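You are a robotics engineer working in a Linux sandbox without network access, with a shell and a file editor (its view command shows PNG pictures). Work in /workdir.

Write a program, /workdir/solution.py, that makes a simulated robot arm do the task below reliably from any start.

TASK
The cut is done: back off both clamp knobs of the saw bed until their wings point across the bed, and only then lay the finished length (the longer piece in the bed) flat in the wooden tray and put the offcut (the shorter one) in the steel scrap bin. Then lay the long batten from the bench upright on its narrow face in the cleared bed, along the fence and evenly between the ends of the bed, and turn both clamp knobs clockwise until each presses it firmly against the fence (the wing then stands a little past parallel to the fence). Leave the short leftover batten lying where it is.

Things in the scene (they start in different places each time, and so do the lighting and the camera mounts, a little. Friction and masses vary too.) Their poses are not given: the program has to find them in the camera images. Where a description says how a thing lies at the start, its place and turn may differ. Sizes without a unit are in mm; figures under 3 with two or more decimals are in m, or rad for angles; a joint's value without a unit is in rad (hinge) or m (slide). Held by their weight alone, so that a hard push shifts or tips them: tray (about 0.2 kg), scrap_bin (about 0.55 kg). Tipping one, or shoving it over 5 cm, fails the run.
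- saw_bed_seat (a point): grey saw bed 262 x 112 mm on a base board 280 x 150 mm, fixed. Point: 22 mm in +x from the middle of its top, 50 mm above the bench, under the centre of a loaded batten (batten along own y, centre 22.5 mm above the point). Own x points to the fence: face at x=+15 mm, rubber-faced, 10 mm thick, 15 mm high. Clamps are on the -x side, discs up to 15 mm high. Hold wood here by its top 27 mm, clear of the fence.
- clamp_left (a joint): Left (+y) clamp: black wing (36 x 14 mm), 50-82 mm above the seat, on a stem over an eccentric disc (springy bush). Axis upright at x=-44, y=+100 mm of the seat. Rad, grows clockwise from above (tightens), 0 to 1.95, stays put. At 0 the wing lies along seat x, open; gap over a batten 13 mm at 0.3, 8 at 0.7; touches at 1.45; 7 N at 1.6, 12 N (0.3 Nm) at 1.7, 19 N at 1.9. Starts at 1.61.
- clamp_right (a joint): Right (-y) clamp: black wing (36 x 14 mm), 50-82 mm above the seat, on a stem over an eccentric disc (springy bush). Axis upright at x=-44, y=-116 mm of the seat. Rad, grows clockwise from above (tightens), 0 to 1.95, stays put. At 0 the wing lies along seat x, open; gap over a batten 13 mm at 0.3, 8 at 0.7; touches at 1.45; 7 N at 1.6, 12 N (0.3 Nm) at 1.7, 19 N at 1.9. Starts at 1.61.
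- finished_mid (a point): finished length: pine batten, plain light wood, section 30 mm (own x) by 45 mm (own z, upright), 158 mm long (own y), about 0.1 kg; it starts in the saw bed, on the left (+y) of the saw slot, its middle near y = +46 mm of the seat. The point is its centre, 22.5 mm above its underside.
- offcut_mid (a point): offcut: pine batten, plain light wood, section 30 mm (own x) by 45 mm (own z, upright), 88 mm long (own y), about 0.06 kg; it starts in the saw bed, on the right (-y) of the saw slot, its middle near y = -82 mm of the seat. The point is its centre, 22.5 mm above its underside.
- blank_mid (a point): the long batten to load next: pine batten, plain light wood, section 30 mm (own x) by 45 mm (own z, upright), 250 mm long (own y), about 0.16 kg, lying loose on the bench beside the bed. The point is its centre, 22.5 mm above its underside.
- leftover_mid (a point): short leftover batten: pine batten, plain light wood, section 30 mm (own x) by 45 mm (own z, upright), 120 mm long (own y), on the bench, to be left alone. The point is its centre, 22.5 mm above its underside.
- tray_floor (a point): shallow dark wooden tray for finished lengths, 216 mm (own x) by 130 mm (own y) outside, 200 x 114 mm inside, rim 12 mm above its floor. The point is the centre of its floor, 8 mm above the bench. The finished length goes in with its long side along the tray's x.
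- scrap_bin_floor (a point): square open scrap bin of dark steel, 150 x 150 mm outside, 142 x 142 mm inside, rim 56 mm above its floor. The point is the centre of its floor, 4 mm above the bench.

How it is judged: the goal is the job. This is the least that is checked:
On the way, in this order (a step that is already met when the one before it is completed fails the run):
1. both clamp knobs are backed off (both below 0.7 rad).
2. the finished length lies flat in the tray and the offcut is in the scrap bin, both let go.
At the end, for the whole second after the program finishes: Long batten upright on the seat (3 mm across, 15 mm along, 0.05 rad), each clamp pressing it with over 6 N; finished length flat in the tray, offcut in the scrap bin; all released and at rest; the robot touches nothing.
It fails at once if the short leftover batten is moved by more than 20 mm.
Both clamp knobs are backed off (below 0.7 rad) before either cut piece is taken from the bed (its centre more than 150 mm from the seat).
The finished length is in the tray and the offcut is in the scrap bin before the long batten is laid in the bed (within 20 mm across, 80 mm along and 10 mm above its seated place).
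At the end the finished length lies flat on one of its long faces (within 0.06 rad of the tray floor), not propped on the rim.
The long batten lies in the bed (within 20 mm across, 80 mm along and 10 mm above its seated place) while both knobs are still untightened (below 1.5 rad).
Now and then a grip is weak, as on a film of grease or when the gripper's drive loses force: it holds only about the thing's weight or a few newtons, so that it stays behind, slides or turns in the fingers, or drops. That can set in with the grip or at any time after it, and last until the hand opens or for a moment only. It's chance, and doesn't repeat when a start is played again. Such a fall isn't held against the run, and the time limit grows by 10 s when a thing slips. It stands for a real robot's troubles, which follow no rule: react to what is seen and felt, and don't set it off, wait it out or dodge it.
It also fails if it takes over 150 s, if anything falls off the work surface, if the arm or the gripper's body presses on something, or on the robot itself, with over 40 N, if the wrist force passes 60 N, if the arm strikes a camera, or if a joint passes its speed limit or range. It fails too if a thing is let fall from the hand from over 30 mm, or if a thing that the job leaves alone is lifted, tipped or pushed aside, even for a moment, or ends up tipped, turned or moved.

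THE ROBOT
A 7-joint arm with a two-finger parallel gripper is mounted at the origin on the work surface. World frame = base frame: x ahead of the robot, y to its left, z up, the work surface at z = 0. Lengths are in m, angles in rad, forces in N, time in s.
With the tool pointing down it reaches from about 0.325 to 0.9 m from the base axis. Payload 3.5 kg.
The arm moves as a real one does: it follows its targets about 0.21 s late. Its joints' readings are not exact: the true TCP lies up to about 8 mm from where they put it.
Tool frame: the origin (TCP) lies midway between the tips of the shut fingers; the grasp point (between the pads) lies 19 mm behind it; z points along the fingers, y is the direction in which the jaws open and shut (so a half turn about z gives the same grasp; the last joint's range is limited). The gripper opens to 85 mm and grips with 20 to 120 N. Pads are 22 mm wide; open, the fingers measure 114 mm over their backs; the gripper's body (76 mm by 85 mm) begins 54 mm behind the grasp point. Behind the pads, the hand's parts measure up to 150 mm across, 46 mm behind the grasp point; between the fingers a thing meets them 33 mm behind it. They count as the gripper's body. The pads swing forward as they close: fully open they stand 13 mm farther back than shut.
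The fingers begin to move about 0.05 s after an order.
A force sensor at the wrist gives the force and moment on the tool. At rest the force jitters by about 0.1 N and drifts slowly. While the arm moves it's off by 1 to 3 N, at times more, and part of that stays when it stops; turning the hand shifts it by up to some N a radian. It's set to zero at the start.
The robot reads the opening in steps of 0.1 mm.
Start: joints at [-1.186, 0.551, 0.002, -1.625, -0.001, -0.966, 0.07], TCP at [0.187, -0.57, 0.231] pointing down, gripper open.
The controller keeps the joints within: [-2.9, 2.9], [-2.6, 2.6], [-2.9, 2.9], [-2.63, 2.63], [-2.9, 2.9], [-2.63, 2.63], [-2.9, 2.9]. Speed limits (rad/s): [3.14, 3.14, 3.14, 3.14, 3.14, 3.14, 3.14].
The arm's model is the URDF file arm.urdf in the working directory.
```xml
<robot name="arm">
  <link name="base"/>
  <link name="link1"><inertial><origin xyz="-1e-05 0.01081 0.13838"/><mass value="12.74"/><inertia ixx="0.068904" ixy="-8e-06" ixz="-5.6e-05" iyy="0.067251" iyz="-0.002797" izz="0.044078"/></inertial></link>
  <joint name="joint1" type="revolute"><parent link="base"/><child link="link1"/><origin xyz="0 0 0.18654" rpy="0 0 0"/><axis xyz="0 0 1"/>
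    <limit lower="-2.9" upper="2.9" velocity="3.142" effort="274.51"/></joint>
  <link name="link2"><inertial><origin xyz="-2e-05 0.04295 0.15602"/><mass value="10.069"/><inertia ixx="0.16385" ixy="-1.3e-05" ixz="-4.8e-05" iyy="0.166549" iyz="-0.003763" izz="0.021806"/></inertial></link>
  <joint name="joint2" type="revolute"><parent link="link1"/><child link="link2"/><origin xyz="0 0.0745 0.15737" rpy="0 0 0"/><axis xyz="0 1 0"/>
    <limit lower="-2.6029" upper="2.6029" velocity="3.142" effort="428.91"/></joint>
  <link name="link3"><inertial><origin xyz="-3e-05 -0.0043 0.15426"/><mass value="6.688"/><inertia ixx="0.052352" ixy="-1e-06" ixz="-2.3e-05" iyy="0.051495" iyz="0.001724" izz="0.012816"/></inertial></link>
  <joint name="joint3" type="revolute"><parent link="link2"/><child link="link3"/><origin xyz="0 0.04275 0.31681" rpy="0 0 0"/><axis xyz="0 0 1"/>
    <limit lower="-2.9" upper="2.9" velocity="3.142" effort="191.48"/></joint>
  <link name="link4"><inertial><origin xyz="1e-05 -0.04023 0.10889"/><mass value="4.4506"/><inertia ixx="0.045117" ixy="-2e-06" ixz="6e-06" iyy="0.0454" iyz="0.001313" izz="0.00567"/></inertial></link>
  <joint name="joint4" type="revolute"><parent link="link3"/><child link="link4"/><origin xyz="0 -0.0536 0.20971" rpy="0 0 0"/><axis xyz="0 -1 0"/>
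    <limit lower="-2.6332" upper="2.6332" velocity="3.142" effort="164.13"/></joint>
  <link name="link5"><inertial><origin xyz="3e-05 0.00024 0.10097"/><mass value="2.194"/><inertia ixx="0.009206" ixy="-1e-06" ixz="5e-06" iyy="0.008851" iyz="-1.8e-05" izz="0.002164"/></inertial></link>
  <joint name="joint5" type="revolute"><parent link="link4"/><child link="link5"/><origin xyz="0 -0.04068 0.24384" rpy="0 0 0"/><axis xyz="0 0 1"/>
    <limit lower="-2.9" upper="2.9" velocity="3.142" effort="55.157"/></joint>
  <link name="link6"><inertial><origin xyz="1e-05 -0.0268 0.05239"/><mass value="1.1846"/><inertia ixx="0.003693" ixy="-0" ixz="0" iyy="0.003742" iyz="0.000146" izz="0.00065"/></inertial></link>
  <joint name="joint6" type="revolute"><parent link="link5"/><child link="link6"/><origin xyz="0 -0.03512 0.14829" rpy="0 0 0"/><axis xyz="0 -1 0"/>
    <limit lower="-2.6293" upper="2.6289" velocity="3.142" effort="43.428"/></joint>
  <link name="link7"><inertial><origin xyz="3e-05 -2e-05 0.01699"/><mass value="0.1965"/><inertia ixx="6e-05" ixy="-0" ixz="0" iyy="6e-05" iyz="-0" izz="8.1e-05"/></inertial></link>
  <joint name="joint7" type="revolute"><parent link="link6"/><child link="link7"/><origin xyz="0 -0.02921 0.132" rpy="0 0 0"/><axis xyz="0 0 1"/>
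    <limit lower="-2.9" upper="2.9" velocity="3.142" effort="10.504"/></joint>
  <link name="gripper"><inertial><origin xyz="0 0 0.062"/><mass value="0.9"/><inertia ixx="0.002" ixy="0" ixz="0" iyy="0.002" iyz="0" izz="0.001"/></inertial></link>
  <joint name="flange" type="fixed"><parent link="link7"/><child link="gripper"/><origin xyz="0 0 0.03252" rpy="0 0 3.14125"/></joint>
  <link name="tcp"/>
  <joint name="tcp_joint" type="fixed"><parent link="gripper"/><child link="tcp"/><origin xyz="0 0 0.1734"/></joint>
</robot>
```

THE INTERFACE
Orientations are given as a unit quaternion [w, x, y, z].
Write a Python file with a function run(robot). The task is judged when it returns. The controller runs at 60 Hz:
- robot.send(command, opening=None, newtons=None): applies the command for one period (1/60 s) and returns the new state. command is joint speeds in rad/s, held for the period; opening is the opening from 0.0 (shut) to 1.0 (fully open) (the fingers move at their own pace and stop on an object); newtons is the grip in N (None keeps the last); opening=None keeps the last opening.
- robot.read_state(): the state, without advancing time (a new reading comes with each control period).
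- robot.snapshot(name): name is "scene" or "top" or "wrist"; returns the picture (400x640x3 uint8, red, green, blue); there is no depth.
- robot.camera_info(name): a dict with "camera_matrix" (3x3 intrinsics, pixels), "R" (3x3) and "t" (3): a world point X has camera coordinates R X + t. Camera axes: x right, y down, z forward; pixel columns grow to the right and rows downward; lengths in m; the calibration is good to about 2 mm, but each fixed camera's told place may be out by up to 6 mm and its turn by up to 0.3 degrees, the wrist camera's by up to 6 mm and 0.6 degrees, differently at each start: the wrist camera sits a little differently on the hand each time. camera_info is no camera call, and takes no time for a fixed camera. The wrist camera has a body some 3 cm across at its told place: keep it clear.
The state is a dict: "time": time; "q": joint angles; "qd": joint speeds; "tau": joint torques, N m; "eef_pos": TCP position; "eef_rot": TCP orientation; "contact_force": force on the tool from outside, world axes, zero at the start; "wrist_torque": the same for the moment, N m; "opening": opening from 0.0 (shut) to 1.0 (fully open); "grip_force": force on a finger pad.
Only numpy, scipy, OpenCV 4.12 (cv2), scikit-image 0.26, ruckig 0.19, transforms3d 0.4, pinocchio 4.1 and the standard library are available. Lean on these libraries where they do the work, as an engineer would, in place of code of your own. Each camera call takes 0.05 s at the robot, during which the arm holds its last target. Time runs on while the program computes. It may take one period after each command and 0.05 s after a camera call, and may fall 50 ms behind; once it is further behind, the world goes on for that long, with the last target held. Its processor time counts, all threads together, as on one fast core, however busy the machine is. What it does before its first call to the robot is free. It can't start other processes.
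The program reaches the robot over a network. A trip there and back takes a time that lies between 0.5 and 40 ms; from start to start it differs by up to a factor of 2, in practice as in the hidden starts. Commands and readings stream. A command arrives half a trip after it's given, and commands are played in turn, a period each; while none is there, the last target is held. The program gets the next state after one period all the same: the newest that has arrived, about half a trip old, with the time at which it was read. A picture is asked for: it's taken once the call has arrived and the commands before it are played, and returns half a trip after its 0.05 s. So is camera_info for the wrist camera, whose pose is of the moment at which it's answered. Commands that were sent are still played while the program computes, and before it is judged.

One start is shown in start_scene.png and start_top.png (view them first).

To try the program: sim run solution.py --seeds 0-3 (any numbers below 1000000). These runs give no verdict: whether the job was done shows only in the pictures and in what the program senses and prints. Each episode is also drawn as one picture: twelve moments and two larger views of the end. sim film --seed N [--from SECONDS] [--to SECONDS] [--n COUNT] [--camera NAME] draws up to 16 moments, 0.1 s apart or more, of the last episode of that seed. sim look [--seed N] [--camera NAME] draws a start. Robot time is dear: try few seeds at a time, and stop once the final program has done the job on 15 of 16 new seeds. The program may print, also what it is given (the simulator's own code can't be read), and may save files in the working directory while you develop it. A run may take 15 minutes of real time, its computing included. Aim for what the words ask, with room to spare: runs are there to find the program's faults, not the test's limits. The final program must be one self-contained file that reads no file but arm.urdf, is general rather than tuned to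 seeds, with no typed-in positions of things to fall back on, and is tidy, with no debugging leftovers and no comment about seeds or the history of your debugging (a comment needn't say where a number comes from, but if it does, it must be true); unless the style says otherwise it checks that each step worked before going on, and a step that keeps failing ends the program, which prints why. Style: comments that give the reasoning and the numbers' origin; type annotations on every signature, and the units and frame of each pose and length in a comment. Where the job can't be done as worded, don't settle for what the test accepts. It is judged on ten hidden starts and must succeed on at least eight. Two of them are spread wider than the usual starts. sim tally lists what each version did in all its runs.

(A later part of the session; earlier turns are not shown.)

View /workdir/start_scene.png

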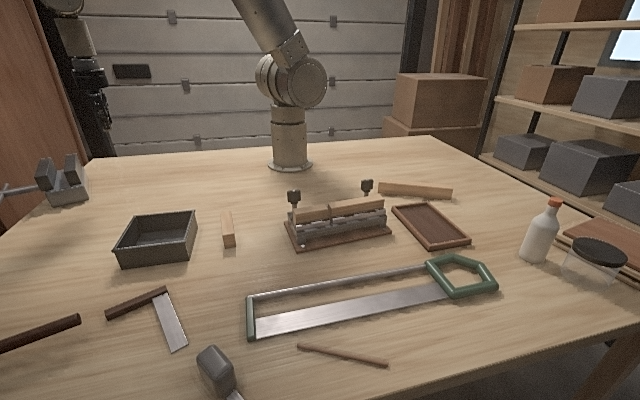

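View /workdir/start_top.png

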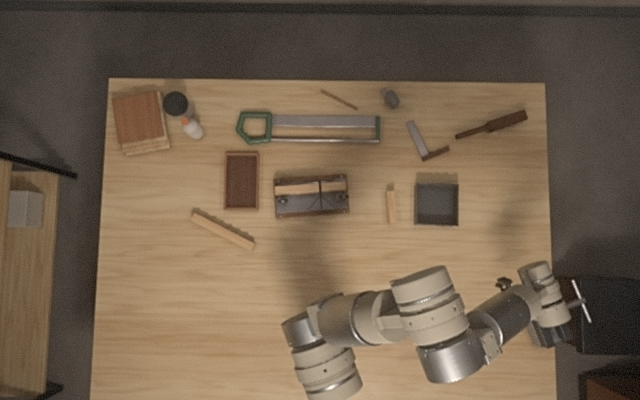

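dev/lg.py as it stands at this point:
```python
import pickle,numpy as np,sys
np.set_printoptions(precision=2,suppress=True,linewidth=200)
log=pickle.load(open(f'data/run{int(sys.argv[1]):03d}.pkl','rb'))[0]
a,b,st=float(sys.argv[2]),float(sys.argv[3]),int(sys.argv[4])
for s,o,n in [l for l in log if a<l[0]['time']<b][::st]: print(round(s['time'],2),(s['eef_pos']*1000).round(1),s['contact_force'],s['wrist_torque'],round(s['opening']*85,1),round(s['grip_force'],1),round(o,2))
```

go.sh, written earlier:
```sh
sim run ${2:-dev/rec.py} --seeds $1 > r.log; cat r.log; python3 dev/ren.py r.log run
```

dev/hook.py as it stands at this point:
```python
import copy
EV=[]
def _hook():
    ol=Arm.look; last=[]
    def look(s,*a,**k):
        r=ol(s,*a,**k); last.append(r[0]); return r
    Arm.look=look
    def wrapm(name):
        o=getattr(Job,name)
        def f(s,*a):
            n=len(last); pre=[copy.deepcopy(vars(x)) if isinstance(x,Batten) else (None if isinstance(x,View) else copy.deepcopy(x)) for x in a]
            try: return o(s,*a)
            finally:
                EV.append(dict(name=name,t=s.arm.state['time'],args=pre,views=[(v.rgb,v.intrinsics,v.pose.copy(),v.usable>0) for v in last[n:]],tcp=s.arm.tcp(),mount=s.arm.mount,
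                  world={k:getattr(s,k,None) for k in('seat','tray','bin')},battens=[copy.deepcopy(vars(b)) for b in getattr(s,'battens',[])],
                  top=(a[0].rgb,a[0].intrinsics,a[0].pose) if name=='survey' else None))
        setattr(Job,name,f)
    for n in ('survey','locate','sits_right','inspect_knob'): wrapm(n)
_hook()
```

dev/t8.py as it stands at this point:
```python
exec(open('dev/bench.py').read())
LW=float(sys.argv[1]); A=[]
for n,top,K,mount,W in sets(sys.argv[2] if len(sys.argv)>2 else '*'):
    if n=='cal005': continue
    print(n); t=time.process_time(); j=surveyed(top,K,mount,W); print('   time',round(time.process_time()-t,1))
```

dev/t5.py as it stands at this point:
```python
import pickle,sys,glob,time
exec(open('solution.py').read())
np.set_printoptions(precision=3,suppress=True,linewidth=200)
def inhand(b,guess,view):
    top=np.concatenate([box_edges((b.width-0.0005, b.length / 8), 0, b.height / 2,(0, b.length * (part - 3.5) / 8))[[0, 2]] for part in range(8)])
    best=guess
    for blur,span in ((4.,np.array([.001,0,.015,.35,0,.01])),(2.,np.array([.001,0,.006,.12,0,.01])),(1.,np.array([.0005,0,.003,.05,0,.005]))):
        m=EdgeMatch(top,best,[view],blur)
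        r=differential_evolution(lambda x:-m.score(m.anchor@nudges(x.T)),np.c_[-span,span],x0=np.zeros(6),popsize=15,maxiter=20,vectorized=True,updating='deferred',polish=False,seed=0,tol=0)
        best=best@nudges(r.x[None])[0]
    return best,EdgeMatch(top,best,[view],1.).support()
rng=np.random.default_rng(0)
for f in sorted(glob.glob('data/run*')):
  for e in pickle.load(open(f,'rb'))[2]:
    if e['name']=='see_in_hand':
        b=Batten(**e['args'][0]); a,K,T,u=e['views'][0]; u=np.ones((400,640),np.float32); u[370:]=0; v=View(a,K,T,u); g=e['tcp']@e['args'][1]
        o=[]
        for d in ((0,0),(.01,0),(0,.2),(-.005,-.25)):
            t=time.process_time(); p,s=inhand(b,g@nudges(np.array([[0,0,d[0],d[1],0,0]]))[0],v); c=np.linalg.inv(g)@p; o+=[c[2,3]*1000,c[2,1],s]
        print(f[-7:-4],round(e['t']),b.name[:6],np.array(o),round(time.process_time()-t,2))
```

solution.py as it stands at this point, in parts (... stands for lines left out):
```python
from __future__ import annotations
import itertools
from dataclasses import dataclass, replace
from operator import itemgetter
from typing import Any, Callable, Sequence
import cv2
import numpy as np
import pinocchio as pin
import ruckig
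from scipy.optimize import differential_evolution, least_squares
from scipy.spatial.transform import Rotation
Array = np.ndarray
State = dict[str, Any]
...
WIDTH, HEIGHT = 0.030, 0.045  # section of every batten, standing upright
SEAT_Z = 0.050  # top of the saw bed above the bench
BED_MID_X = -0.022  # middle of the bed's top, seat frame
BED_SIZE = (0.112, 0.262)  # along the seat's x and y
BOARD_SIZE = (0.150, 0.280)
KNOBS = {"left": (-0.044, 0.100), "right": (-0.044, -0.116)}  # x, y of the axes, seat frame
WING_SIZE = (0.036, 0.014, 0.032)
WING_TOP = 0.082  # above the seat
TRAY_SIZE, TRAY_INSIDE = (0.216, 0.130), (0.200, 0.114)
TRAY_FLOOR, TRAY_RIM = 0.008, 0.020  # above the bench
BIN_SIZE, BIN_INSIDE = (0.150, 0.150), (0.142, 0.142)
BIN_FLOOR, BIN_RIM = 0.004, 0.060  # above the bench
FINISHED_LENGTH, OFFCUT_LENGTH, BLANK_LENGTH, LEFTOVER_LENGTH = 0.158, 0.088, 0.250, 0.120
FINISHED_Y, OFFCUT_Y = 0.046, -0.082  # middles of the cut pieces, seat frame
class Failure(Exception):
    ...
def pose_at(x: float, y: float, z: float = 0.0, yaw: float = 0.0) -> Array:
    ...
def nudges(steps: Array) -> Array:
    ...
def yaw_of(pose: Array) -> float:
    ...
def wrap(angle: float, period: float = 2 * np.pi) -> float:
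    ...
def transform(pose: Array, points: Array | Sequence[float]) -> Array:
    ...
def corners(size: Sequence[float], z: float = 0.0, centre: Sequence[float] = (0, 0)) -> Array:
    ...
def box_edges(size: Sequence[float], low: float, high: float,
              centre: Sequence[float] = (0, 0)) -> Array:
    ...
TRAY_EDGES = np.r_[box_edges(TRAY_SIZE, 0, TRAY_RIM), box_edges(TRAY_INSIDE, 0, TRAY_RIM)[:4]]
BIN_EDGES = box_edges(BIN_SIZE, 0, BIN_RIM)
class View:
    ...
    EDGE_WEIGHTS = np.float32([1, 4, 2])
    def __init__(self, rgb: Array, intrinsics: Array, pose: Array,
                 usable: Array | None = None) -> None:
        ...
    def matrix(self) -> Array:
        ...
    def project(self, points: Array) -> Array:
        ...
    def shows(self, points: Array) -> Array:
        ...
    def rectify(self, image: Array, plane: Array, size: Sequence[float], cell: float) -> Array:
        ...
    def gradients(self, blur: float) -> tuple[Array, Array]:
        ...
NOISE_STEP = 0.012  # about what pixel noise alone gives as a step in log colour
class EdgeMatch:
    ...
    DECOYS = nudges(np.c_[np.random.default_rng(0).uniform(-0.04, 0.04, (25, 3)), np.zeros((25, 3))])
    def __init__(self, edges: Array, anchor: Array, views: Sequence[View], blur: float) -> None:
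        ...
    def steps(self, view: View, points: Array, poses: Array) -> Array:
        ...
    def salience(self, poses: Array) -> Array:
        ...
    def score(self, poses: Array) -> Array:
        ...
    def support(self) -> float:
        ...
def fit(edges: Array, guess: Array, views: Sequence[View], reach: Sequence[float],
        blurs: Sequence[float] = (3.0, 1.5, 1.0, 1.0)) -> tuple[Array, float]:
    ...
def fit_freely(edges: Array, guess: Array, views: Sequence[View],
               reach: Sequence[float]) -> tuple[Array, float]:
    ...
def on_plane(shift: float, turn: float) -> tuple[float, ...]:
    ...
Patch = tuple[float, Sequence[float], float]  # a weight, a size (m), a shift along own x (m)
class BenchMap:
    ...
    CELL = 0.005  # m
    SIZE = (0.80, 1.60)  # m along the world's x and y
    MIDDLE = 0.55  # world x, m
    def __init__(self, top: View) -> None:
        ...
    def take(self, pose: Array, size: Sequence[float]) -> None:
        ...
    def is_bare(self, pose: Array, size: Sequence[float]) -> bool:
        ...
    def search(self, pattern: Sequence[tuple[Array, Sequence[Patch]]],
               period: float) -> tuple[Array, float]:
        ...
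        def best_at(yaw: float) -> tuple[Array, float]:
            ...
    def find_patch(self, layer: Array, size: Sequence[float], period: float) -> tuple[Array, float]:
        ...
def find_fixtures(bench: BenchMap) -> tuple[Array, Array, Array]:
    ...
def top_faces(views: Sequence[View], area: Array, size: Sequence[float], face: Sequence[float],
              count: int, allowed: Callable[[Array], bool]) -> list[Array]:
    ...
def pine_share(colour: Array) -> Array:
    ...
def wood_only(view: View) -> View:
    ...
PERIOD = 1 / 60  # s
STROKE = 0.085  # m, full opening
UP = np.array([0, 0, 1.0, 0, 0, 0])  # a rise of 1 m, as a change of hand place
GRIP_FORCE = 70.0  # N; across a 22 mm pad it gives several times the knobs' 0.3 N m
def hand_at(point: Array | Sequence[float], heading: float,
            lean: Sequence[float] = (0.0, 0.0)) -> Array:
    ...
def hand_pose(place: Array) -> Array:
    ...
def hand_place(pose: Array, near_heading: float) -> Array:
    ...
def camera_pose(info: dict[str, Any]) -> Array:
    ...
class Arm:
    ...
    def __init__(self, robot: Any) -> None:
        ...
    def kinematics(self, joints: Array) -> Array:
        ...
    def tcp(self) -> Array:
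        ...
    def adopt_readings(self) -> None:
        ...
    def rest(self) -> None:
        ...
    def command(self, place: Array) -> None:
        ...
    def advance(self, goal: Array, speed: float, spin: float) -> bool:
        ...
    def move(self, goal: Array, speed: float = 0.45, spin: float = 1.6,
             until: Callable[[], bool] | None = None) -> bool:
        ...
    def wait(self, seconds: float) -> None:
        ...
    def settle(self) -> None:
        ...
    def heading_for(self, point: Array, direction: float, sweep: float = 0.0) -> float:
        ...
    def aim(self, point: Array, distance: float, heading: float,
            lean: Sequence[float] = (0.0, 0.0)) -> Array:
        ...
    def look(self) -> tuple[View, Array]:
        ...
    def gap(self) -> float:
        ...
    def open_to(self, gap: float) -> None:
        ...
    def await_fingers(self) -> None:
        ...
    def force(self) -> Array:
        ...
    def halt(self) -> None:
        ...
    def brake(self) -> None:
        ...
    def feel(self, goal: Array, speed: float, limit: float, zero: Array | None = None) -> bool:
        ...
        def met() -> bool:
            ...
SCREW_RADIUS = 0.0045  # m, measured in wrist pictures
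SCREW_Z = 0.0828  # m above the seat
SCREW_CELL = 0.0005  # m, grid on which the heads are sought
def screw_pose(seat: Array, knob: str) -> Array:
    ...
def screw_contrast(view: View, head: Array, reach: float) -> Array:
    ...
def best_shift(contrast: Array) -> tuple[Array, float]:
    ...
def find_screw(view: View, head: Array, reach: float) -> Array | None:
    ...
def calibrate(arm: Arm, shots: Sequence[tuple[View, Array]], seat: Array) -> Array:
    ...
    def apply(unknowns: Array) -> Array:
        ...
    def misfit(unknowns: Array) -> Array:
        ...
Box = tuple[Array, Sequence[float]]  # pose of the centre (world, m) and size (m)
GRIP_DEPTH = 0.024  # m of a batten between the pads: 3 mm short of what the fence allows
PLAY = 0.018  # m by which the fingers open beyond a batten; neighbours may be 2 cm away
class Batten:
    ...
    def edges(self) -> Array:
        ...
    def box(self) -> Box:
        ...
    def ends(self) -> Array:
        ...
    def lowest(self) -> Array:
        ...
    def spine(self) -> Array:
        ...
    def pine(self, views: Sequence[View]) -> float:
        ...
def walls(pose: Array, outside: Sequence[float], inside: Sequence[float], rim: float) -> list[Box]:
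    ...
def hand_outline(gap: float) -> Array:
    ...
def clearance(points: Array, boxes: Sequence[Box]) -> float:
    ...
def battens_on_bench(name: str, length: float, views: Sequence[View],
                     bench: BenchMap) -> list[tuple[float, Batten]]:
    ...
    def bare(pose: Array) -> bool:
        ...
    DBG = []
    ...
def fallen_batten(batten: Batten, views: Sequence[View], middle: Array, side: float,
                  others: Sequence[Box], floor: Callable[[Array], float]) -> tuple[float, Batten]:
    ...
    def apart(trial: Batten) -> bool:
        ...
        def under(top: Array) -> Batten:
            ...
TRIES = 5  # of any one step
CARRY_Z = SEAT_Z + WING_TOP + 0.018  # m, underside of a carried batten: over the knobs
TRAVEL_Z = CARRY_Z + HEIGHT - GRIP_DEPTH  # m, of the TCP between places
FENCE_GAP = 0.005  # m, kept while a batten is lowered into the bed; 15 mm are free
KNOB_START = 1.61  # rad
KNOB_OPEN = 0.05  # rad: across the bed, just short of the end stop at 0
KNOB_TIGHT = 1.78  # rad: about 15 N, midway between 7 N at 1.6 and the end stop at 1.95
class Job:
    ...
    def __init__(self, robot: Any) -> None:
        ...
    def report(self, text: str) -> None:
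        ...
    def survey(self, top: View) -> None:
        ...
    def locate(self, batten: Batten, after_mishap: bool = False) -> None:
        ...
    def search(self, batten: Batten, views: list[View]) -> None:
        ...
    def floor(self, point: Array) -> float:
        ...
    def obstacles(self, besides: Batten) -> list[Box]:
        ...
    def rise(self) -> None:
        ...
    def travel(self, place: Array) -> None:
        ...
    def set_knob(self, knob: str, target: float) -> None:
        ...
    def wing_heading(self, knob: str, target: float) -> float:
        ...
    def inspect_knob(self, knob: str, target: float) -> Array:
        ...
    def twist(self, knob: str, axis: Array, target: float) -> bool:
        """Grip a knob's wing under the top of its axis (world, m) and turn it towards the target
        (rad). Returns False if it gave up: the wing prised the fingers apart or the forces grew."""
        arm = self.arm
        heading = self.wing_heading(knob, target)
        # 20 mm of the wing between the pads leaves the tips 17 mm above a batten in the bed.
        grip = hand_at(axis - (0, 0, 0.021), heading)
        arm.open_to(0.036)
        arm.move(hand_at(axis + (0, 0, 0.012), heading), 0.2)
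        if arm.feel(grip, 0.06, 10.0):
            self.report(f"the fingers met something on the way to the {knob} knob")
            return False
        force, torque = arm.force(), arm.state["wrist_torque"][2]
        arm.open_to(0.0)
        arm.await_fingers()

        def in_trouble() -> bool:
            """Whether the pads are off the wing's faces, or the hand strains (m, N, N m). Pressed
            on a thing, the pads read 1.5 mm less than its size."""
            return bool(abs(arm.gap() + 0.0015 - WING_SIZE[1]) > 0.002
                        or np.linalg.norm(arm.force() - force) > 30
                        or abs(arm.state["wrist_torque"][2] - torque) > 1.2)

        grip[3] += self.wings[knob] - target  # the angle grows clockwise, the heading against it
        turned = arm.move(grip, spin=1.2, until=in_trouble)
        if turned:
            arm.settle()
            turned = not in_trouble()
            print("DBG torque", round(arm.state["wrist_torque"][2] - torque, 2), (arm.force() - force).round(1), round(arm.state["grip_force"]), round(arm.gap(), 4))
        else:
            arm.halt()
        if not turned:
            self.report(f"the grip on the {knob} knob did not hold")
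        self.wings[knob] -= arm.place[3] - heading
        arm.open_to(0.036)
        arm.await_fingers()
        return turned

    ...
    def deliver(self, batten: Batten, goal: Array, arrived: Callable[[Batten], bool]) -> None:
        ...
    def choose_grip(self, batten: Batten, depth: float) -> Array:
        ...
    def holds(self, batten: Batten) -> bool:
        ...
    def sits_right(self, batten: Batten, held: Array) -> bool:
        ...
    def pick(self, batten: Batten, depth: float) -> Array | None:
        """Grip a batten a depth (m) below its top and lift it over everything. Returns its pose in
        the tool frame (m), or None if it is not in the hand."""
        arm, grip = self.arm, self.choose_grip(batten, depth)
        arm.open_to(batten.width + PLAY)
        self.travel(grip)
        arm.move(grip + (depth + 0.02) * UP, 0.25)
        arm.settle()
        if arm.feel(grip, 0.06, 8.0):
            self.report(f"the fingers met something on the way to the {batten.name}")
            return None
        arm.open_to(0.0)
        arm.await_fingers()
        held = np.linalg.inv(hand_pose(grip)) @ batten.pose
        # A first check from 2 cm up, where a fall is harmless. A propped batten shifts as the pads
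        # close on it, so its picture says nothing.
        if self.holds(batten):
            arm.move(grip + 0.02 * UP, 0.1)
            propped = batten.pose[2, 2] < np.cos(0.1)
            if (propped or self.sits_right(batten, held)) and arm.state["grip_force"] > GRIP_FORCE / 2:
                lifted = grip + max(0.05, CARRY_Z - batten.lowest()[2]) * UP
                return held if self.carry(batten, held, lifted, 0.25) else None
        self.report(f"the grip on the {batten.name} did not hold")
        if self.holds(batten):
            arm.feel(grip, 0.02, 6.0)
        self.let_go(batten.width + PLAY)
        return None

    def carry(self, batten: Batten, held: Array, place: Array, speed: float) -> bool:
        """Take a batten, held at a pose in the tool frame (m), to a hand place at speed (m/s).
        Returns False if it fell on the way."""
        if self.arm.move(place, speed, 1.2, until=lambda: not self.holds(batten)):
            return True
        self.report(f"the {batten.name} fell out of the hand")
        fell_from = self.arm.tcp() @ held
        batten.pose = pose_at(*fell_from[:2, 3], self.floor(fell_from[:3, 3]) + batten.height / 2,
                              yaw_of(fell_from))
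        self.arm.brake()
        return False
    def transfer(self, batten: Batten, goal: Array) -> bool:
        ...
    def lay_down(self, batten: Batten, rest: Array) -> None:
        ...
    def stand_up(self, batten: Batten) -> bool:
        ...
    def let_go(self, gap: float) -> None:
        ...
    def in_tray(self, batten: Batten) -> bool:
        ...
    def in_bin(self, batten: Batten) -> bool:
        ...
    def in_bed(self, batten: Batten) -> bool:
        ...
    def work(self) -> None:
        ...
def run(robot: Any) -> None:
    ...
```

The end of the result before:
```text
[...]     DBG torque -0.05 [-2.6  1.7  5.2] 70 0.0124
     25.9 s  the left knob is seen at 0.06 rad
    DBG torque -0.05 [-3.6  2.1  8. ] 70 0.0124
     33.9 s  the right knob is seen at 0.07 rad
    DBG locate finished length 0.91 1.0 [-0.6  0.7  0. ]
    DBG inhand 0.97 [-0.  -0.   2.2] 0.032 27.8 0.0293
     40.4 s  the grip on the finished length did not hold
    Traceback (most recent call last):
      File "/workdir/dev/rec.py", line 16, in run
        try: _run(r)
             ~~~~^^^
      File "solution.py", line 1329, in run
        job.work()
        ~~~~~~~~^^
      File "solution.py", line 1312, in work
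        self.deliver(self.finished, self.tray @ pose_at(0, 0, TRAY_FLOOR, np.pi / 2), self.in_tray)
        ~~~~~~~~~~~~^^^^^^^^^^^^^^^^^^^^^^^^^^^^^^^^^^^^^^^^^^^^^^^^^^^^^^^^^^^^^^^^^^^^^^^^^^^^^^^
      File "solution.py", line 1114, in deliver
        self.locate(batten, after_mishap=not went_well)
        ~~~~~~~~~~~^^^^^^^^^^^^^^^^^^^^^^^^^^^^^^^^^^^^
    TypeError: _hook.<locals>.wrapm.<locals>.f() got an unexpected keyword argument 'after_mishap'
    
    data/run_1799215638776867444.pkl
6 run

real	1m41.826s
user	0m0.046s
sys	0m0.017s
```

```bash
cd /workdir; sed -i 's/def f(s,\*a):/def f(s,*a,**kw):/; s/try: return o(s,\*a)/try: return o(s,*a,**kw)/' dev/hook.py; python3 - <<'E'
exec(open('dev/ed.py').read())
rep('''        arm.open_to(0.0)
        arm.await_fingers()
        held = np''','    def carry','''        held = np.linalg.inv(hand_pose(grip)) @ batten.pose
        # A propped batten shifts as the pads close on it, so its picture would say nothing.
        propped = batten.pose[2, 2] < np.cos(0.1)
        for _ in range(3):
            arm.open_to(0.0)
            arm.await_fingers()
            if not self.holds(batten):
                break
            # A first check from 2 cm up, where a fall is harmless.
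            arm.move(grip + 0.02 * UP, 0.1)
            square = propped or self.sits_right(batten, held)
            if square and arm.state["grip_force"] > GRIP_FORCE / 2:
                lifted = grip + max(0.05, CARRY_Z - batten.lowest()[2]) * UP
                return held if self.carry(batten, held, lifted, 0.25) else None
            if self.holds(batten):
                arm.feel(grip, 0.03, 6.0)
            if not square:
                break
            self.report(f"the grip on the {batten.name} is weak: gripping again")
            arm.open_to(batten.width + PLAY)
            arm.await_fingers()
        self.report(f"the grip on the {batten.name} did not hold")
        self.let_go(batten.width + PLAY)
        return None

''')
save()
E
time bash dev/go.sh 10-13 | grep -v -e "DBG knob" -e "DBG grip \[0.01 0.   0" -e drawn -e "DBG long" -e "DBG left"
```

```text
seed 10: ran (115.23 s, 6.44 s of it while the program computed)
  peaks (forces smoothed over 0.04 s; joint_speed as a share of its limit): {'wrist_N': 29.22, 'joint_speed': 0.82}
  printed:
    [0.21 0.17 0.12 0.2  0.29 0.14 0.02 0.13 0.17 0.19 0.07] [ 2.7 -1.3 -4.1  2.6  4.2  6.3 -0.2 -3.2 -2.1  1.  -1.3  1.1  1.4 -1.1
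      7.7 19.2]
    DBG torque 0.0 [-3.2 -1.8  7. ] 71 0.0125
     26.7 s  the left knob is seen at 0.05 rad
    DBG torque 0.01 [-2.3 -1.7  6.4] 71 0.0125
     34.6 s  the right knob is seen at 0.05 rad
    DBG locate finished length 0.81 1.0 [-0.5  0.6  0. ]
    DBG inhand 0.98 [-0.9 -0.   3.8] 0.006 72.5 0.0285
    DBG inhand 0.96 [-0.2 -0.2  0.9] 0.017 72.4 0.0285
    DBG contact 0.3
    DBG locate finished length 0.96 1.0 [-0.2  0.6  0. ]
     50.4 s  the finished length is seen in place
    DBG locate offcut 0.91 1.0 [0.2 2.  0. ]
    DBG inhand 0.97 [ -0.3  -0.1 -10.6] 0.04 73.7 0.0277
     57.5 s  the grip on the offcut did not hold
    DBG locate offcut 0.88 1.0 [-0.   0.1  0. ]
    DBG   fallen 0.89 0.03 [ 0.622 -0.137  0.073] [0. 0.]
    DBG   fallen 0.76 0.03 [ 0.623 -0.138  0.072] [-0.01 -0.01]
    DBG   fallen 0.69 0.045 [ 0.63  -0.134  0.064] [-0.31  0.03]
    DBG   fallen 0.62 0.045 [ 0.627 -0.136  0.065] [0. 0.]
    DBG   fallen 0.56 0.03 [ 0.497 -0.266  0.059] [-0.3  -0.41]
     63.0 s  the offcut is found 0.001 m from where it was expected
    DBG inhand 0.98 [-0.4 -0.   0.3] 0.074 74.2 0.0283
    DBG inhand 0.98 [-0.5 -0.   1.9] -0.018 74.3 0.0283
    DBG contact 2.9
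    DBG locate offcut 0.95 1.0 [-0.4  0.6  0. ]
     79.1 s  the offcut is seen in place
    DBG locate long batten 0.83 1.0 [0.8 0.6 0. ]
    DBG inhand 0.93 [-0.2 -0.  -2.8] 0.083 69.8 0.0285
    DBG inhand 0.97 [-0.6 -0.5  3.5] 0.113 69.8 0.0285
     88.9 s  the long batten is not square in the fingers
    DBG contact 0.4
    DBG locate long batten 0.74 1.0 [ 1.  -1.3  0. ]
     96.2 s  the long batten is seen in place
    DBG torque 0.13 [0.8 3.9 5.6] 71 0.0124
    104.3 s  the left knob is seen at 1.77 rad
    DBG torque 0.1 [1.1 4.2 5.4] 72 0.0124
    112.4 s  the right knob is seen at 1.76 rad
    DBG locate long batten 0.77 1.0 [-1.2 -0.7  0. ]
    DBG final [[0.3, -127.0, 22.5], [-0.4, 123.0, 22.5]]
    113.7 s  done
    data/run_1799215775459342727.pkl
seed 11: ran (117.58 s, 6.88 s of it while the program computed)
  peaks (forces smoothed over 0.04 s; joint_speed as a share of its limit): {'wrist_N': 14.78, 'joint_speed': 0.7}
  printed:
    [0.04 0.1  0.12 0.05 0.12 0.15 0.09 0.19 0.08 0.11 0.09] [-1.2 -3.2 -3.7  2.1 -8.2  0.   0.  -2.8 -0.5  0.8 -1.5  1.   0.5  6.4
      4.1 -9.7]
    DBG torque -0.06 [0.5 1.9 5.7] 70 0.0124
     26.3 s  the left knob is seen at 0.05 rad
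    DBG torque -0.06 [0.2 2.5 8.3] 70 0.0124
     34.2 s  the right knob is seen at 0.06 rad
    DBG locate finished length 0.87 1.0 [-0.9  3.3  0. ]
    DBG inhand 0.98 [-0.3 -0.  -0.6] 0.037 71.7 0.0285
    DBG inhand 0.99 [ 0.1 -1.2 -2.5] 0.3 71.6 0.0285
     44.4 s  the finished length is not square in the fingers
    DBG contact 0.5
    DBG locate finished length 0.92 1.0 [-0.  -0.4  0. ]
     51.3 s  the finished length is seen in place
    DBG locate offcut 0.91 1.0 [-0.8  0.   0. ]
    DBG grip [ 0.0097 -0.0058  0.    ]
    DBG inhand 0.98 [-0.2 -0.  -1.4] 0.023 69.3 0.0285
    DBG inhand 0.97 [-0.3 -0.1  1.6] 0.129 69.4 0.0285
    DBG contact 0.6
    DBG locate offcut 0.98 1.0 [-0.3  0.6  0. ]
     68.1 s  the offcut is seen in place
    DBG locate long batten 0.75 1.0 [-0.2  1.9  0. ]
    DBG inhand 0.94 [-0.7 -0.1  2.9] -0.128 72.5 0.0284
     75.7 s  the grip on the long batten did not hold
    DBG locate long batten 0.74 1.0 [-0.1  0.2  0. ]
    DBG   fallen 0.79 0.03 [0.625 0.238 0.022] [0. 0.]
    DBG   fallen 0.67 0.03 [0.626 0.237 0.019] [ 0.02 -0.  ]
    DBG   fallen 0.66 0.03 [0.625 0.237 0.025] [0.03 0.03]
    DBG   fallen 0.49 0.045 [0.616 0.242 0.04 ] [0.14 0.03]
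    DBG   fallen 0.45 0.045 [0.661 0.264 0.015] [0. 0.]
     81.5 s  the long batten is found 0.001 m from where it was expected
    DBG inhand 0.92 [-0.9 -0.1 -1.7] -0.051 72.7 0.0284
    DBG inhand 0.97 [-0.3 -0.1 -1.7] 0.033 72.7 0.0284
    DBG contact 1.0
    DBG locate long batten 0.76 1.0 [-0.9  1.3  0. ]
     98.5 s  the long batten is seen in place
    DBG torque 0.23 [-3.8  0.6  6.9] 71 0.0124
    106.6 s  the left knob is seen at 1.77 rad
    DBG torque 0.14 [-3.1  0.1  7.6] 71 0.0124
    114.7 s  the right knob is seen at 1.77 rad
    DBG locate long batten 0.83 1.0 [ 0.3 -2.2  0. ]
    DBG final [[-1.8, -126.3, 22.5], [0.7, 123.6, 22.5]]
    116.1 s  done
    data/run_1799215770315163727.pkl
seed 12: ran (101.31 s, 4.01 s of it while the program computed)
  peaks (forces smoothed over 0.04 s; joint_speed as a share of its limit): {'wrist_N': 18.48, 'joint_speed': 0.68}
  printed:
    [0.07 0.09 0.08 0.1  0.13 0.24 0.23 0.02 0.14 0.1 ] [-0.5  1.7  3.8  2.6  4.2  0.8  0.  -2.7 -0.8  1.5 -0.5  0.3 -0.1 -2.1
     -4.1  9.8]
    DBG torque -0.09 [ 0.1 -0.1  6.4] 71 0.0124
     26.7 s  the left knob is seen at 0.08 rad
    DBG torque -0.09 [0.3 0.6 7.1] 71 0.0124
     34.6 s  the right knob is seen at 0.11 rad
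    DBG locate finished length 0.95 1.0 [-0.4  0.7  0. ]
    DBG inhand 0.99 [-0.6 -0.1  5.6] 0.039 71.1 0.0285
    DBG inhand 0.96 [ 0.1 -0.1  1.8] -0.007 71.1 0.0285
    DBG contact 0.2
    DBG locate finished length 0.93 1.0 [-0.2 -0.6  0. ]
     50.5 s  the finished length is seen in place
    DBG locate offcut 0.94 1.0 [-0.2  1.1  0. ]
    DBG grip [0.0098 0.0029 0.    ]
    DBG inhand 0.98 [ 0.2  0.1 -2.4] 0.021 70.6 0.0285
    DBG inhand 0.99 [ 0.3 -0.1 -3.7] 0.146 70.6 0.0285
    DBG contact 0.2
    DBG locate offcut 0.98 1.0 [0.3 0.4 0. ]
     65.8 s  the offcut is seen in place
    DBG locate long batten 0.85 1.0 [0.9 2.  0. ]
    DBG inhand 0.97 [-0.1 -0.1 -0.3] 0.026 70.7 0.0285
    DBG inhand 0.96 [ 0.7 -0.3 12.2] 0.049 70.7 0.0285
    DBG contact 0.4
    DBG locate long batten 0.94 1.0 [-0.  -0.9  0. ]
     82.2 s  the long batten is seen in place
    DBG torque 0.21 [-2.5  3.4  8.6] 71 0.0124
     90.4 s  the left knob is seen at 1.76 rad
    DBG torque 0.25 [-1.6  2.6  7.8] 71 0.0125
     98.5 s  the right knob is seen at 1.75 rad
    DBG locate long batten 0.92 1.0 [-0.2 -0.7  0. ]
    DBG final [[-0.2, -126.7, 22.5], [-0.4, 123.3, 22.5]]
     99.8 s  done
    data/run_1799215755075441457.pkl
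seed 13: ran (102.3 s, 4.08 s of it while the program computed)
  peaks (forces smoothed over 0.04 s; joint_speed as a share of its limit): {'wrist_N': 10.95, 'joint_speed': 0.65}
  printed:
    [0.07 0.17 0.07 0.08 0.11 0.17 0.29 0.11 0.18 0.16] [-2.7 -0.1  1.9 -2.3 -5.2  0.3 -0.1 -2.1 -1.9  1.5 -0.9  0.3  0.3 -9.2
      2.   9. ]
    DBG torque -0.0 [-3.1 -2.8  7.5] 72 0.0124
     26.4 s  the left knob is seen at 0.05 rad
    DBG torque -0.01 [-1.6 -2.3  6.5] 71 0.0124
     34.2 s  the right knob is seen at 0.05 rad
    DBG locate finished length 0.72 1.0 [-0.2  2.6  0. ]
    DBG inhand 0.97 [ 0.1 -0.1 -1.7] 0.047 72.4 0.0285
    DBG inhand 0.97 [ 0.1 -0.1 -1.8] 0.05 72.5 0.0285
    DBG contact 0.3
    DBG locate finished length 0.92 1.0 [ 0.7 -0.7  0. ]
     50.5 s  the finished length is seen in place
    DBG locate offcut 0.92 1.0 [-0.2  0.2  0. ]
    DBG grip [ 0.0098 -0.0029  0.    ]
    DBG inhand 0.97 [ 0.1 -0.1 -2.9] 0.099 72.0 0.0285
    DBG inhand 0.97 [ 0.1 -0.2 -3.1] 0.152 72.0 0.0285
    DBG contact 0.3
    DBG locate offcut 0.97 1.0 [-0.1 -0.9  0. ]
     66.0 s  the offcut is seen in place
    DBG locate long batten 0.64 1.0 [-0.1  0.7  0. ]
    DBG inhand 0.96 [-0.  -0.5 -2.7] 0.037 71.5 0.0285
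    DBG inhand 0.98 [ 0.1 -0.  -3.2] 0.064 71.5 0.0285
    DBG contact 0.5
    DBG locate long batten 0.91 1.0 [-0.3  1.9  0. ]
     83.2 s  the long batten is seen in place
    DBG torque 0.12 [-0.2  4.9  5.9] 71 0.0124
     91.3 s  the left knob is seen at 1.78 rad
    DBG torque 0.09 [0.6 5.4 6.1] 71 0.0124
     99.4 s  the right knob is seen at 1.79 rad
    DBG locate long batten 0.86 1.0 [0.3 0.  0. ]
    DBG final [[-0.1, -123.4, 22.5], [0.4, 126.6, 22.5]]
    100.7 s  done
    data/run_1799215752909192668.pkl
4 run

real	2m2.877s
user	0m0.047s
sys	0m0.024s
```

```bash
cd /workdir; cat > dev/t10.py <<'E'
exec(open('dev/bench.py').read())
def bands(v,tcp,b,held):
    g=np.linalg.inv(held)[1,3]; end=min(g+.07,b.length/2-.005); out=[]
    for y in (g+.005,end-.0125):
        p=v.rectify(np.ascontiguousarray(v.colour[...,0]),tcp@held@pose_at(0,y,b.height/2),(.04,.025),.0002)
        pr=np.median(np.gradient(cv2.GaussianBlur(p,(0,0),1.5),axis=1),axis=0); out.append(pr)
    return out
def cmp(a,b):
    x=np.arange(-55,56); n=len(a)//2; ref=a[n+x]; S=np.linspace(.8,1.15,71); D=np.arange(-15,15.1,.5)
    w=np.interp(n+S[:,None,None]*x+D[None,:,None],np.arange(len(b)),b); w-=w.mean(2,keepdims=True); r=ref-ref.mean()
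    c=(w@r)/np.linalg.norm(w,axis=2)/np.linalg.norm(r); i,j=np.unravel_index(c.argmax(),c.shape)
    return 118*(1-1/S[i]),D[j]*.2,c.max(),c[40,22:39].max()
for f in sorted(glob.glob('data/run*')):
  E=[e for e in pickle.load(open(f,'rb'))[2] if e['name'] in('sits_right','see_in_hand')]
  for e0,e1 in zip(E,E[1:]):
    if e0['args'][0]['name']==e1['args'][0]['name'] and e1['t']-e0['t']<5.5:
        b=Batten(**e0['args'][0]); B=[bands(View(*e['views'][0][:3]),e['tcp'],b,e0['args'][1]) for e in (e0,e1)]
        print(f[-7:-4],round(e1['t']),b.name[:6],np.array(cmp(B[0][0],B[1][0])+cmp(B[0][1],B[1][1])))
E
python3 dev/t10.py; python3 dev/lg.py 10 55 58.5 8
```

```text
000 44 finish [ 0.587 -0.2    0.848  0.847  2.314  0.2    0.956  0.942]
000 93 offcut [-0.593  0.     0.984  0.984  0.     0.     0.992  0.992]
001 44 finish [-5.56  -1.3    0.75   0.363 -1.192 -1.4    0.914  0.549]
001 68 offcut [0.587 0.    0.99  0.989 0.    0.1   0.984 0.984]
001 85 long b [-0.593  0.1    0.753  0.752  1.744  0.2    0.937  0.931]
003 44 finish [ 0.587  0.     0.887  0.883 -1.192  0.     0.964  0.958]
003 60 offcut [ 0.     0.     0.992  0.992 -1.192  0.     0.971  0.97 ]
003 75 long b [ 0.    -0.1    0.935  0.935  0.587  0.2    0.928  0.926]
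004 44 finish [-0.593 -0.2    0.9    0.9   -1.797 -0.3    0.936  0.931]
005 44 finish [ 0.    -0.1    0.883  0.883  1.168  0.3    0.894  0.89 ]
005 60 offcut [-0.593  0.     0.935  0.933  0.     0.1    0.92   0.92 ]
006 44 finish [-16.857   1.      0.458   0.404 -20.012  -2.1     0.718  -0.005]
007 58 finish [-5.56   1.3    0.666  0.572  1.744  0.4    0.918  0.914]
007 88 offcut [-12.387   0.1     0.899   0.762  -4.917   0.8     0.948   0.785]
007 117 long b [-1.797 -0.1    0.909  0.89   1.168  0.1    0.972  0.969]
010 44 finish [-7.532 -1.2    0.799  0.6    0.587 -1.1    0.769  0.615]
010 73 offcut [0.    0.    0.965 0.965 0.    0.    0.997 0.997]
010 89 long b [-6.868 -0.7    0.713  0.63  -1.797 -1.     0.888  0.823]
011 44 finish [-1.797 -0.2    0.835  0.833 -1.797 -0.4    0.917  0.91 ]
011 62 offcut [-12.387  -0.9     0.772   0.575   0.587  -0.9     0.827   0.815]
011 91 long b [0.    0.    0.955 0.955 0.    0.1   0.98  0.98 ]
012 44 finish [-6.868  0.9    0.79   0.766  1.744  0.9    0.887  0.873]
012 60 offcut [-2.408 -0.1    0.672  0.635 -1.797 -0.1    0.859  0.846]
012 75 long b [-13.844   1.3     0.588   0.478  -1.797   0.5     0.736   0.726]
013 44 finish [  6.152   0.1     0.608   0.55  -29.5    -0.1     0.738   0.648]
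013 60 offcut [-0.593 -0.1    0.865  0.865  0.    -0.1    0.947  0.947]
013 76 long b [ 2.314  0.2    0.886  0.864 -3.649  0.3    0.875  0.824]
014 45 finish [6.152 0.8   0.761 0.612 0.587 1.    0.884 0.802]
55.01 [ 621.7 -135.    89.3] [ 2.77 -1.1   0.38] [0.04 0.03 0.03] 48.0 0.0 0.56
55.14 [ 621.7 -135.    81.5] [ 2.31 -1.56  0.18] [0.03 0.04 0.04] 48.0 0.0 0.56
55.27 [ 621.6 -134.9   73.8] [ 2.4  -1.11  0.01] [0.03 0.02 0.03] 48.0 0.0 0.56
55.41 [ 621.3 -134.9   69.4] [ 2.35 -0.98 -0.35] [0.03 0.03 0.03] 48.0 0.0 0.56
55.54 [ 621.8 -134.9   68.9] [ 2.5  -1.26  0.01] [0.03 0.04 0.02] 48.0 0.0 0.56
55.67 [ 621.9 -135.    68.7] [ 2.35 -1.18 -0.01] [0.04 0.04 0.03] 48.0 0.0 0.0
55.81 [ 621.8 -134.9   68.5] [ 2.26 -1.06 -0.1 ] [0.04 0.04 0.03] 36.1 0.0 0.0
55.94 [ 621.5 -135.    68.7] [-0.6   1.13 12.66] [0.47 0.68 0.19] 28.7 71.6 0.0
56.08 [ 620.9 -134.9   68.4] [ 0.12 -0.25  0.08] [0.22 0.62 0.16] 28.9 53.4 0.0
56.21 [ 621.  -135.    68.1] [ 1.96 -1.04  0.04] [0.04 0.18 0.06] 30.0 1.4 0.0
56.34 [ 620.2 -134.8   71.5] [ 2.32 -0.95 -1.4 ] [0.05 0.03 0.04] 29.9 0.6 0.0
56.48 [ 621.3 -135.    81.9] [ 0.55 -1.08 -1.13] [0.04 0.42 0.09] 27.7 75.0 0.0
56.61 [ 621.3 -135.1   86.8] [ 0.76 -0.74 -1.45] [0.08 0.47 0.1 ] 27.7 73.7 0.0
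56.74 [ 621.3 -135.    87.5] [ 0.91 -0.8  -1.46] [0.05 0.38 0.09] 27.7 73.7 0.0
56.99 [ 621.4 -135.    87.8] [ 0.72 -0.84 -1.56] [0.07 0.43 0.1 ] 27.7 73.7 0.0
57.12 [ 621.4 -135.    87.9] [ 0.62 -0.82 -1.42] [0.06 0.46 0.1 ] 27.7 73.7 0.0
57.26 [ 621.5 -135.3   86.9] [-1.89 -0.78  1.71] [0.19 1.   0.19] 27.7 74.1 0.0
57.39 [ 621.4 -135.3   82.6] [-1.86 -0.88  1.59] [0.13 1.01 0.2 ] 27.7 74.1 0.0
57.52 [ 621.5 -135.3   81. ] [-8.19  3.52 31.61] [0.92 2.18 0.29] 27.7 77.7 0.0
57.66 [ 622.7 -135.2   79.7] [ 2.08 -0.48  0.47] [0.1  0.11 0.03] 34.8 0.0 0.56
57.79 [ 623.4 -135.3   80.5] [ 3.62 -1.    0.61] [ 0.02 -0.06  0.04] 48.0 0.0 0.56
57.92 [ 622.2 -135.2   80.4] [ 2.43 -1.28  0.24] [0.03 0.02 0.03] 48.0 0.0 0.56
58.06 [ 621.7 -135.2   80.7] [ 2.55 -1.18 -0.19] [0.03 0.04 0.03] 48.0 0.0 0.56
58.19 [ 620.  -134.9   83.5] [ 2.29 -0.94 -1.44] [0.04 0.04 0.04] 48.0 0.0 0.56
58.33 [ 619.9 -135.    99.6] [ 2.37 -1.89 -1.37] [0.03 0.03 0.04] 48.0 0.0 0.56
58.46 [ 621.8 -135.4  128.2] [ 2.86 -1.85  0.18] [0.03 0.03 0.03] 48.0 0.0 0.56
```

```bash
cd /workdir; python3 dev/lg.py 10 57.3 57.7 1; cat > dev/t11.py <<'E'
exec(open('dev/bench.py').read())
def test(b,held,tcp,view,d):
    pose=tcp@held@nudges(np.array([[0,0,d[0],d[1],0,0]]))[0]
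    gripped = np.linalg.inv(held)[1, 3]
    cuts = np.linspace(gripped - 0.015, min(gripped + 0.075, b.length / 2 - 0.003), 5)
    sides = np.concatenate([box_edges((b.width - 0.0007, end - start), 0, b.height / 2,(0, (start + end) / 2))[[0, 2]] for start, end in itertools.pairwise(cuts)])
    seen,_=fit_freely(sides, pose, [view], (0.0015, 0, 0.015, 0.35, 0, 0.01)); null,_=fit_freely(sides, pose, [view], (0.0015, 0, 0.002, 0.02, 0, 0.01))
    m=EdgeMatch(sides,pose,[view],1.); sc=m.score(np.array([null,seen])); sl=np.linalg.inv(pose)@seen
    return [sl[2,3]*1000,sl[2,1],sc[1]-sc[0]]
for f in sorted(glob.glob('data/run*')):
  for e in pickle.load(open(f,'rb'))[2]:
    if e['name'] in('sits_right','see_in_hand'):
        b=Batten(**e['args'][0]); u=np.ones((400,640),np.float32); u[355:]=0; v=View(*e['views'][0][:3],u)
        print(f[-7:-4],round(e['t']),b.name[:6],*[np.array(test(b,e['args'][1],e['tcp'],v,d)).round(2) for d in ((0,0),(.012,0),(0,.25))])
E
python3 dev/t11.py
```

```text
57.31 [ 621.5 -135.3   85.5] [-1.88 -1.01  1.62] [0.14 1.06 0.2 ] 27.7 74.1 0.0
57.33 [ 621.4 -135.3   84.9] [-1.95 -1.05  1.29] [0.13 1.05 0.2 ] 27.7 74.1 0.0
57.34 [ 621.4 -135.3   84.3] [-2.04 -0.96  1.45] [0.12 1.04 0.19] 27.7 74.1 0.0
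57.36 [ 621.4 -135.3   83.8] [-1.95 -1.01  1.51] [0.13 1.04 0.19] 27.7 74.1 0.0
57.38 [ 621.4 -135.3   83.2] [-2.21 -1.05  1.57] [0.13 1.02 0.2 ] 27.7 74.1 0.0
57.39 [ 621.4 -135.3   82.6] [-1.86 -0.88  1.59] [0.13 1.01 0.2 ] 27.7 74.1 0.0
57.41 [ 621.4 -135.2   82. ] [-1.76 -0.97  1.8 ] [0.14 1.01 0.19] 27.7 74.1 0.0
57.42 [ 621.4 -135.2   81.5] [-1.85 -1.1   1.75] [0.14 1.   0.19] 27.7 74.1 0.0
57.44 [ 621.3 -135.2   81. ] [-4.12  3.17 29.3 ] [0.73 0.92 0.2 ] 27.7 77.8 0.0
57.46 [ 621.5 -135.2   81.1] [-5.19  1.76 13.01] [0.56 1.8  0.27] 27.7 75.4 0.0
57.48 [ 621.5 -135.3   81. ] [-4.75  1.8  18.6 ] [0.57 1.5  0.31] 27.7 76.2 0.0
57.49 [ 621.5 -135.3   81. ] [-5.68  2.43 21.11] [0.71 1.59 0.31] 27.7 76.4 0.0
57.51 [ 621.5 -135.3   81. ] [-7.25  2.78 26.84] [0.76 1.97 0.3 ] 27.7 77.1 0.0
57.52 [ 621.5 -135.3   81. ] [-8.19  3.52 31.61] [0.92 2.18 0.29] 27.7 77.7 0.0
57.54 [ 621.5 -135.3   81. ] [-8.3   3.86 31.38] [0.97 2.19 0.3 ] 27.7 77.7 0.0
57.56 [ 621.5 -135.3   81. ] [-7.4   3.79 28.62] [0.99 1.99 0.31] 27.7 77.4 0.56
57.58 [ 621.5 -135.3   81. ] [-6.97  3.64 26.07] [0.96 1.88 0.32] 27.7 77.1 0.56
57.59 [ 621.5 -135.3   81. ] [-6.89  3.18 25.27] [0.87 1.89 0.31] 27.7 76.9 0.56
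57.61 [ 621.5 -135.3   80.9] [-4.38  1.   12.62] [0.47 1.94 0.3 ] 28.3 56.0 0.56
57.62 [ 621.5 -135.3   80.6] [-3.99 -2.09  3.58] [-0.14  0.89  0.07] 30.1 1.3 0.56
57.64 [ 622.2 -135.3   80.1] [ 3.66 -2.04 -0.2 ] [-0.02 -0.07  0.03] 32.4 0.0 0.56
57.66 [ 622.7 -135.2   79.7] [ 2.08 -0.48  0.47] [0.1  0.11 0.03] 34.8 0.0 0.56
57.67 [ 623.3 -135.3   79.4] [ 5.33 -1.76 -0.7 ] [ 0.01 -0.17  0.03] 37.3 0.0 0.56
57.69 [ 623.1 -135.3   79.3] [ 3.4  -1.29 -0.47] [ 0.02 -0.04  0.03] 39.7 0.0 0.56
000 40 finish [0.49 0.02 0.  ] [-11.62   0.02   0.09] [ 0.32 -0.23  0.19]
000 44 finish [-1.16  0.05 -0.  ] [-12.84   0.04   0.28] [-1.16 -0.21  0.2 ]
000 55 offcut [-0.49  0.08  0.  ] [-12.52   0.08   0.12] [-0.82 -0.19  0.04]
000 64 offcut [-1.19  0.06 -0.01] [-12.05   0.01   0.18] [-0.44 -0.21  0.06]
000 72 offcut [-0.44  0.04 -0.  ] [-12.32   0.04   0.27] [-0.48 -0.21  0.07]
000 80 offcut [-0.31  0.04  0.01] [-12.27   0.04   0.28] [-0.43 -0.21  0.05]
000 88 offcut [-0.41  0.03 -0.  ] [-12.28   0.03   0.25] [-0.5  -0.2   0.06]
000 93 offcut [-0.08  0.01  0.01] [-12.63   0.04   0.24] [-0.72 -0.2   0.05]
001 40 finish [ 4.23 -0.03  0.02] [-6.4  -0.02  0.09] [ 5.16 -0.27  0.13]
001 44 finish [ 0.39  0.02 -0.  ] [-11.7    0.02   0.21] [-0.13 -0.22  0.18]
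001 56 offcut [-0.44  0.1   0.02] [-13.19   0.08   0.2 ] [-0.31 -0.15  0.04]
001 64 offcut [-0.89  0.08  0.01] [-13.42   0.07   0.24] [-1.49 -0.17  0.03]
001 68 offcut [2.19 0.08 0.02] [-9.67  0.07  0.16] [ 2.4  -0.18  0.05]
001 81 long b [-1.44  0.04  0.07] [-16.42   0.04   0.3 ] [7.28 0.44 0.22]
001 85 long b [ 4.71 -0.01  0.01] [-7.23 -0.01  0.06] [ 5.22 -0.26  0.15]
003 40 finish [ 2.62  0.09 -0.01] [-9.46  0.08  0.03] [ 2.84 -0.18  0.05]
003 44 finish [ 1.4  -0.01  0.02] [-10.36  -0.01   0.18] [ 1.14 -0.25  0.18]
003 56 offcut [1.1  0.08 0.02] [-11.05   0.09   0.13] [ 0.98 -0.17  0.02]
003 60 offcut [ 4.06 -0.01  0.  ] [-9.87  0.01  0.19] [ 2.18 -0.25  0.02]
003 72 long b [-1.43  0.02  0.  ] [-13.44   0.02   0.51] [-2.13 -0.22  0.37]
003 75 long b [ 0.56  0.03 -0.  ] [-11.18   0.03   0.04] [ 0.68 -0.22  0.1 ]
004 40 finish [ 1.58  0.08 -0.  ] [-10.5    0.08   0.06] [ 1.49 -0.17  0.07]
004 44 finish [-1.97  0.05  0.01] [-14.13   0.06   0.28] [-2.33 -0.19  0.16]
005 40 finish [-1.87  0.06  0.  ] [-13.77   0.06   0.19] [-0.74 -0.22  0.07]
005 44 finish [-2.25  0.04  0.  ] [-12.7    0.01   0.23] [-2.56 -0.2   0.13]
005 56 offcut [-1.81  0.02 -0.  ] [-13.83   0.02   0.31] [-2.01 -0.2   0.06]
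005 60 offcut [-1.87  0.03  0.01] [-13.94   0.02   0.28] [-1.86 -0.22  0.03]
006 40 finish [-2.85  0.07  0.01] [-14.84   0.07   0.2 ] [-2.63 -0.17  0.06]
006 44 finish [16.91 -0.44  0.3 ] [ 4.86 -0.43  0.18] [8.11 0.37 0.46]
007 41 finish [-2.69  0.1   0.02] [-12.05   0.02   0.07] [ 3.62 -0.21  0.05]
007 55 finish [-3.86  0.09  0.07] [-17.27   0.13   0.29] [-3.6  -0.16  0.37]
007 58 finish [-1.15  0.04  0.  ] [-13.02   0.03   0.27] [-0.94 -0.21  0.17]
007 70 offcut [2.27 0.08 0.  ] [-10.15   0.11   0.02] [ 3.05 -0.2   0.01]
007 83 offcut [2.54 0.05 0.02] [-9.25  0.05  0.23] [ 2.84 -0.2   0.05]
007 88 offcut [-8.01  0.19  0.01] [-21.65   0.19   0.4 ] [-7.11 -0.2   0.07]
007 99 long b [ 2.76 -0.04  0.04] [-8.35 -0.07  0.36] [ 3.92 -0.33  0.29]
007 114 long b [-1.16 -0.02  0.  ] [-12.23  -0.02   0.23] [-2.07 -0.23  0.17]
007 117 long b [-0.48  0.02  0.  ] [-12.34   0.01   0.01] [-2.37 -0.21  0.08]
008 24 long b [-1.71 -0.01  0.02] [-13.53  -0.02   0.39] [ 0.14 -0.28  0.33]
008 46 long b [-4.14  0.06  0.01] [-15.45   0.05   0.63] [-2.99 -0.21  0.35]
009 24 long b [-5.56 -0.01  0.03] [-17.66  -0.01   0.33] [-6.18 -0.24  0.37]
010 41 finish [3.69 0.01 0.04] [-8.3   0.02  0.06] [ 3.67 -0.23  0.09]
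010 44 finish [0.93 0.02 0.  ] [-11.07   0.02   0.23] [ 0.99 -0.23  0.13]
010 57 offcut [-10.81   0.04   0.09] [-22.85   0.01   0.17] [-11.07  -0.11   0.48]
010 70 offcut [-0.99  0.08 -0.  ] [-11.47  -0.01   0.18] [ 0.33 -0.17  0.  ]
010 73 offcut [ 1.84 -0.01  0.01] [-9.49  0.04  0.16] [ 2.71 -0.21  0.01]
010 86 long b [-2.83  0.08  0.03] [-14.84   0.09   0.24] [-3.2  -0.15  0.1 ]
010 89 long b [3.59 0.11 0.03] [-8.38  0.11  0.01] [ 3.26 -0.13  0.02]
011 41 finish [-0.84  0.04 -0.  ] [-12.89   0.04   0.08] [ 0.33 -0.23  0.05]
011 44 finish [-2.23  0.29 -0.05] [-14.78   0.05   0.05] [-2.99 -0.19  0.06]
011 58 offcut [-1.46  0.02 -0.  ] [-13.4    0.02   0.11] [-1.57 -0.22  0.04]
011 62 offcut [1.86 0.12 0.02] [-10.42   0.13   0.14] [ 1.65 -0.12  0.01]
011 74 long b [ 2.99 -0.13  0.  ] [-9.55 -0.12  0.36] [ 3.13 -0.38  0.17]
011 89 long b [ 1.86 -0.11 -0.01] [-13.5   -0.05   0.29] [ 2.86 -0.37  0.2 ]
011 91 long b [-1.62  0.03  0.  ] [-14.07   0.04   0.09] [-2.62 -0.19  0.15]
012 41 finish [5.31 0.04 0.01] [-6.21  0.04  0.06] [ 5.83 -0.23  0.07]
012 44 finish [ 1.73 -0.01  0.01] [-10.23  -0.01   0.08] [ 1.49 -0.25  0.09]
012 57 offcut [-2.56  0.03  0.01] [-14.36   0.02   0.16] [-2.65 -0.22  0.05]
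012 60 offcut [-3.8   0.16  0.01] [-15.78   0.16   0.3 ] [-3.82 -0.1   0.04]
012 73 long b [-0.04  0.02  0.  ] [-11.95   0.02   0.44] [ 0.13 -0.23  0.38]
012 75 long b [12.43  0.04  0.03] [0.34 0.05 0.01] [10.35 -0.17  0.06]
013 41 finish [-1.78  0.05  0.  ] [-13.63   0.05   0.22] [-2.37 -0.18  0.17]
013 44 finish [-1.64  0.05  0.01] [-13.65   0.05   0.11] [-2.07 -0.19  0.14]
013 57 offcut [-2.93  0.1   0.02] [-14.77   0.09   0.25] [-2.89 -0.15  0.07]
013 60 offcut [-3.15  0.15  0.04] [-15.06   0.15   0.4 ] [-3.25 -0.07  0.02]
013 73 long b [-2.67  0.04 -0.  ] [-12.98  -0.09   0.48] [-2.18 -0.23  0.35]
013 76 long b [-3.29  0.06  0.01] [-15.26   0.06   0.09] [-3.38 -0.18  0.16]
014 41 finish [6.3  0.05 0.  ] [-5.74  0.05  0.  ] [ 4.78 -0.17  0.06]
014 45 finish [-2.01  0.05  0.01] [-14.01   0.05   0.09] [-1.84 -0.21  0.13]
015 40 finish [2.27 0.03 0.  ] [-9.81  0.03  0.13] [ 3.89 -0.24  0.11]
```

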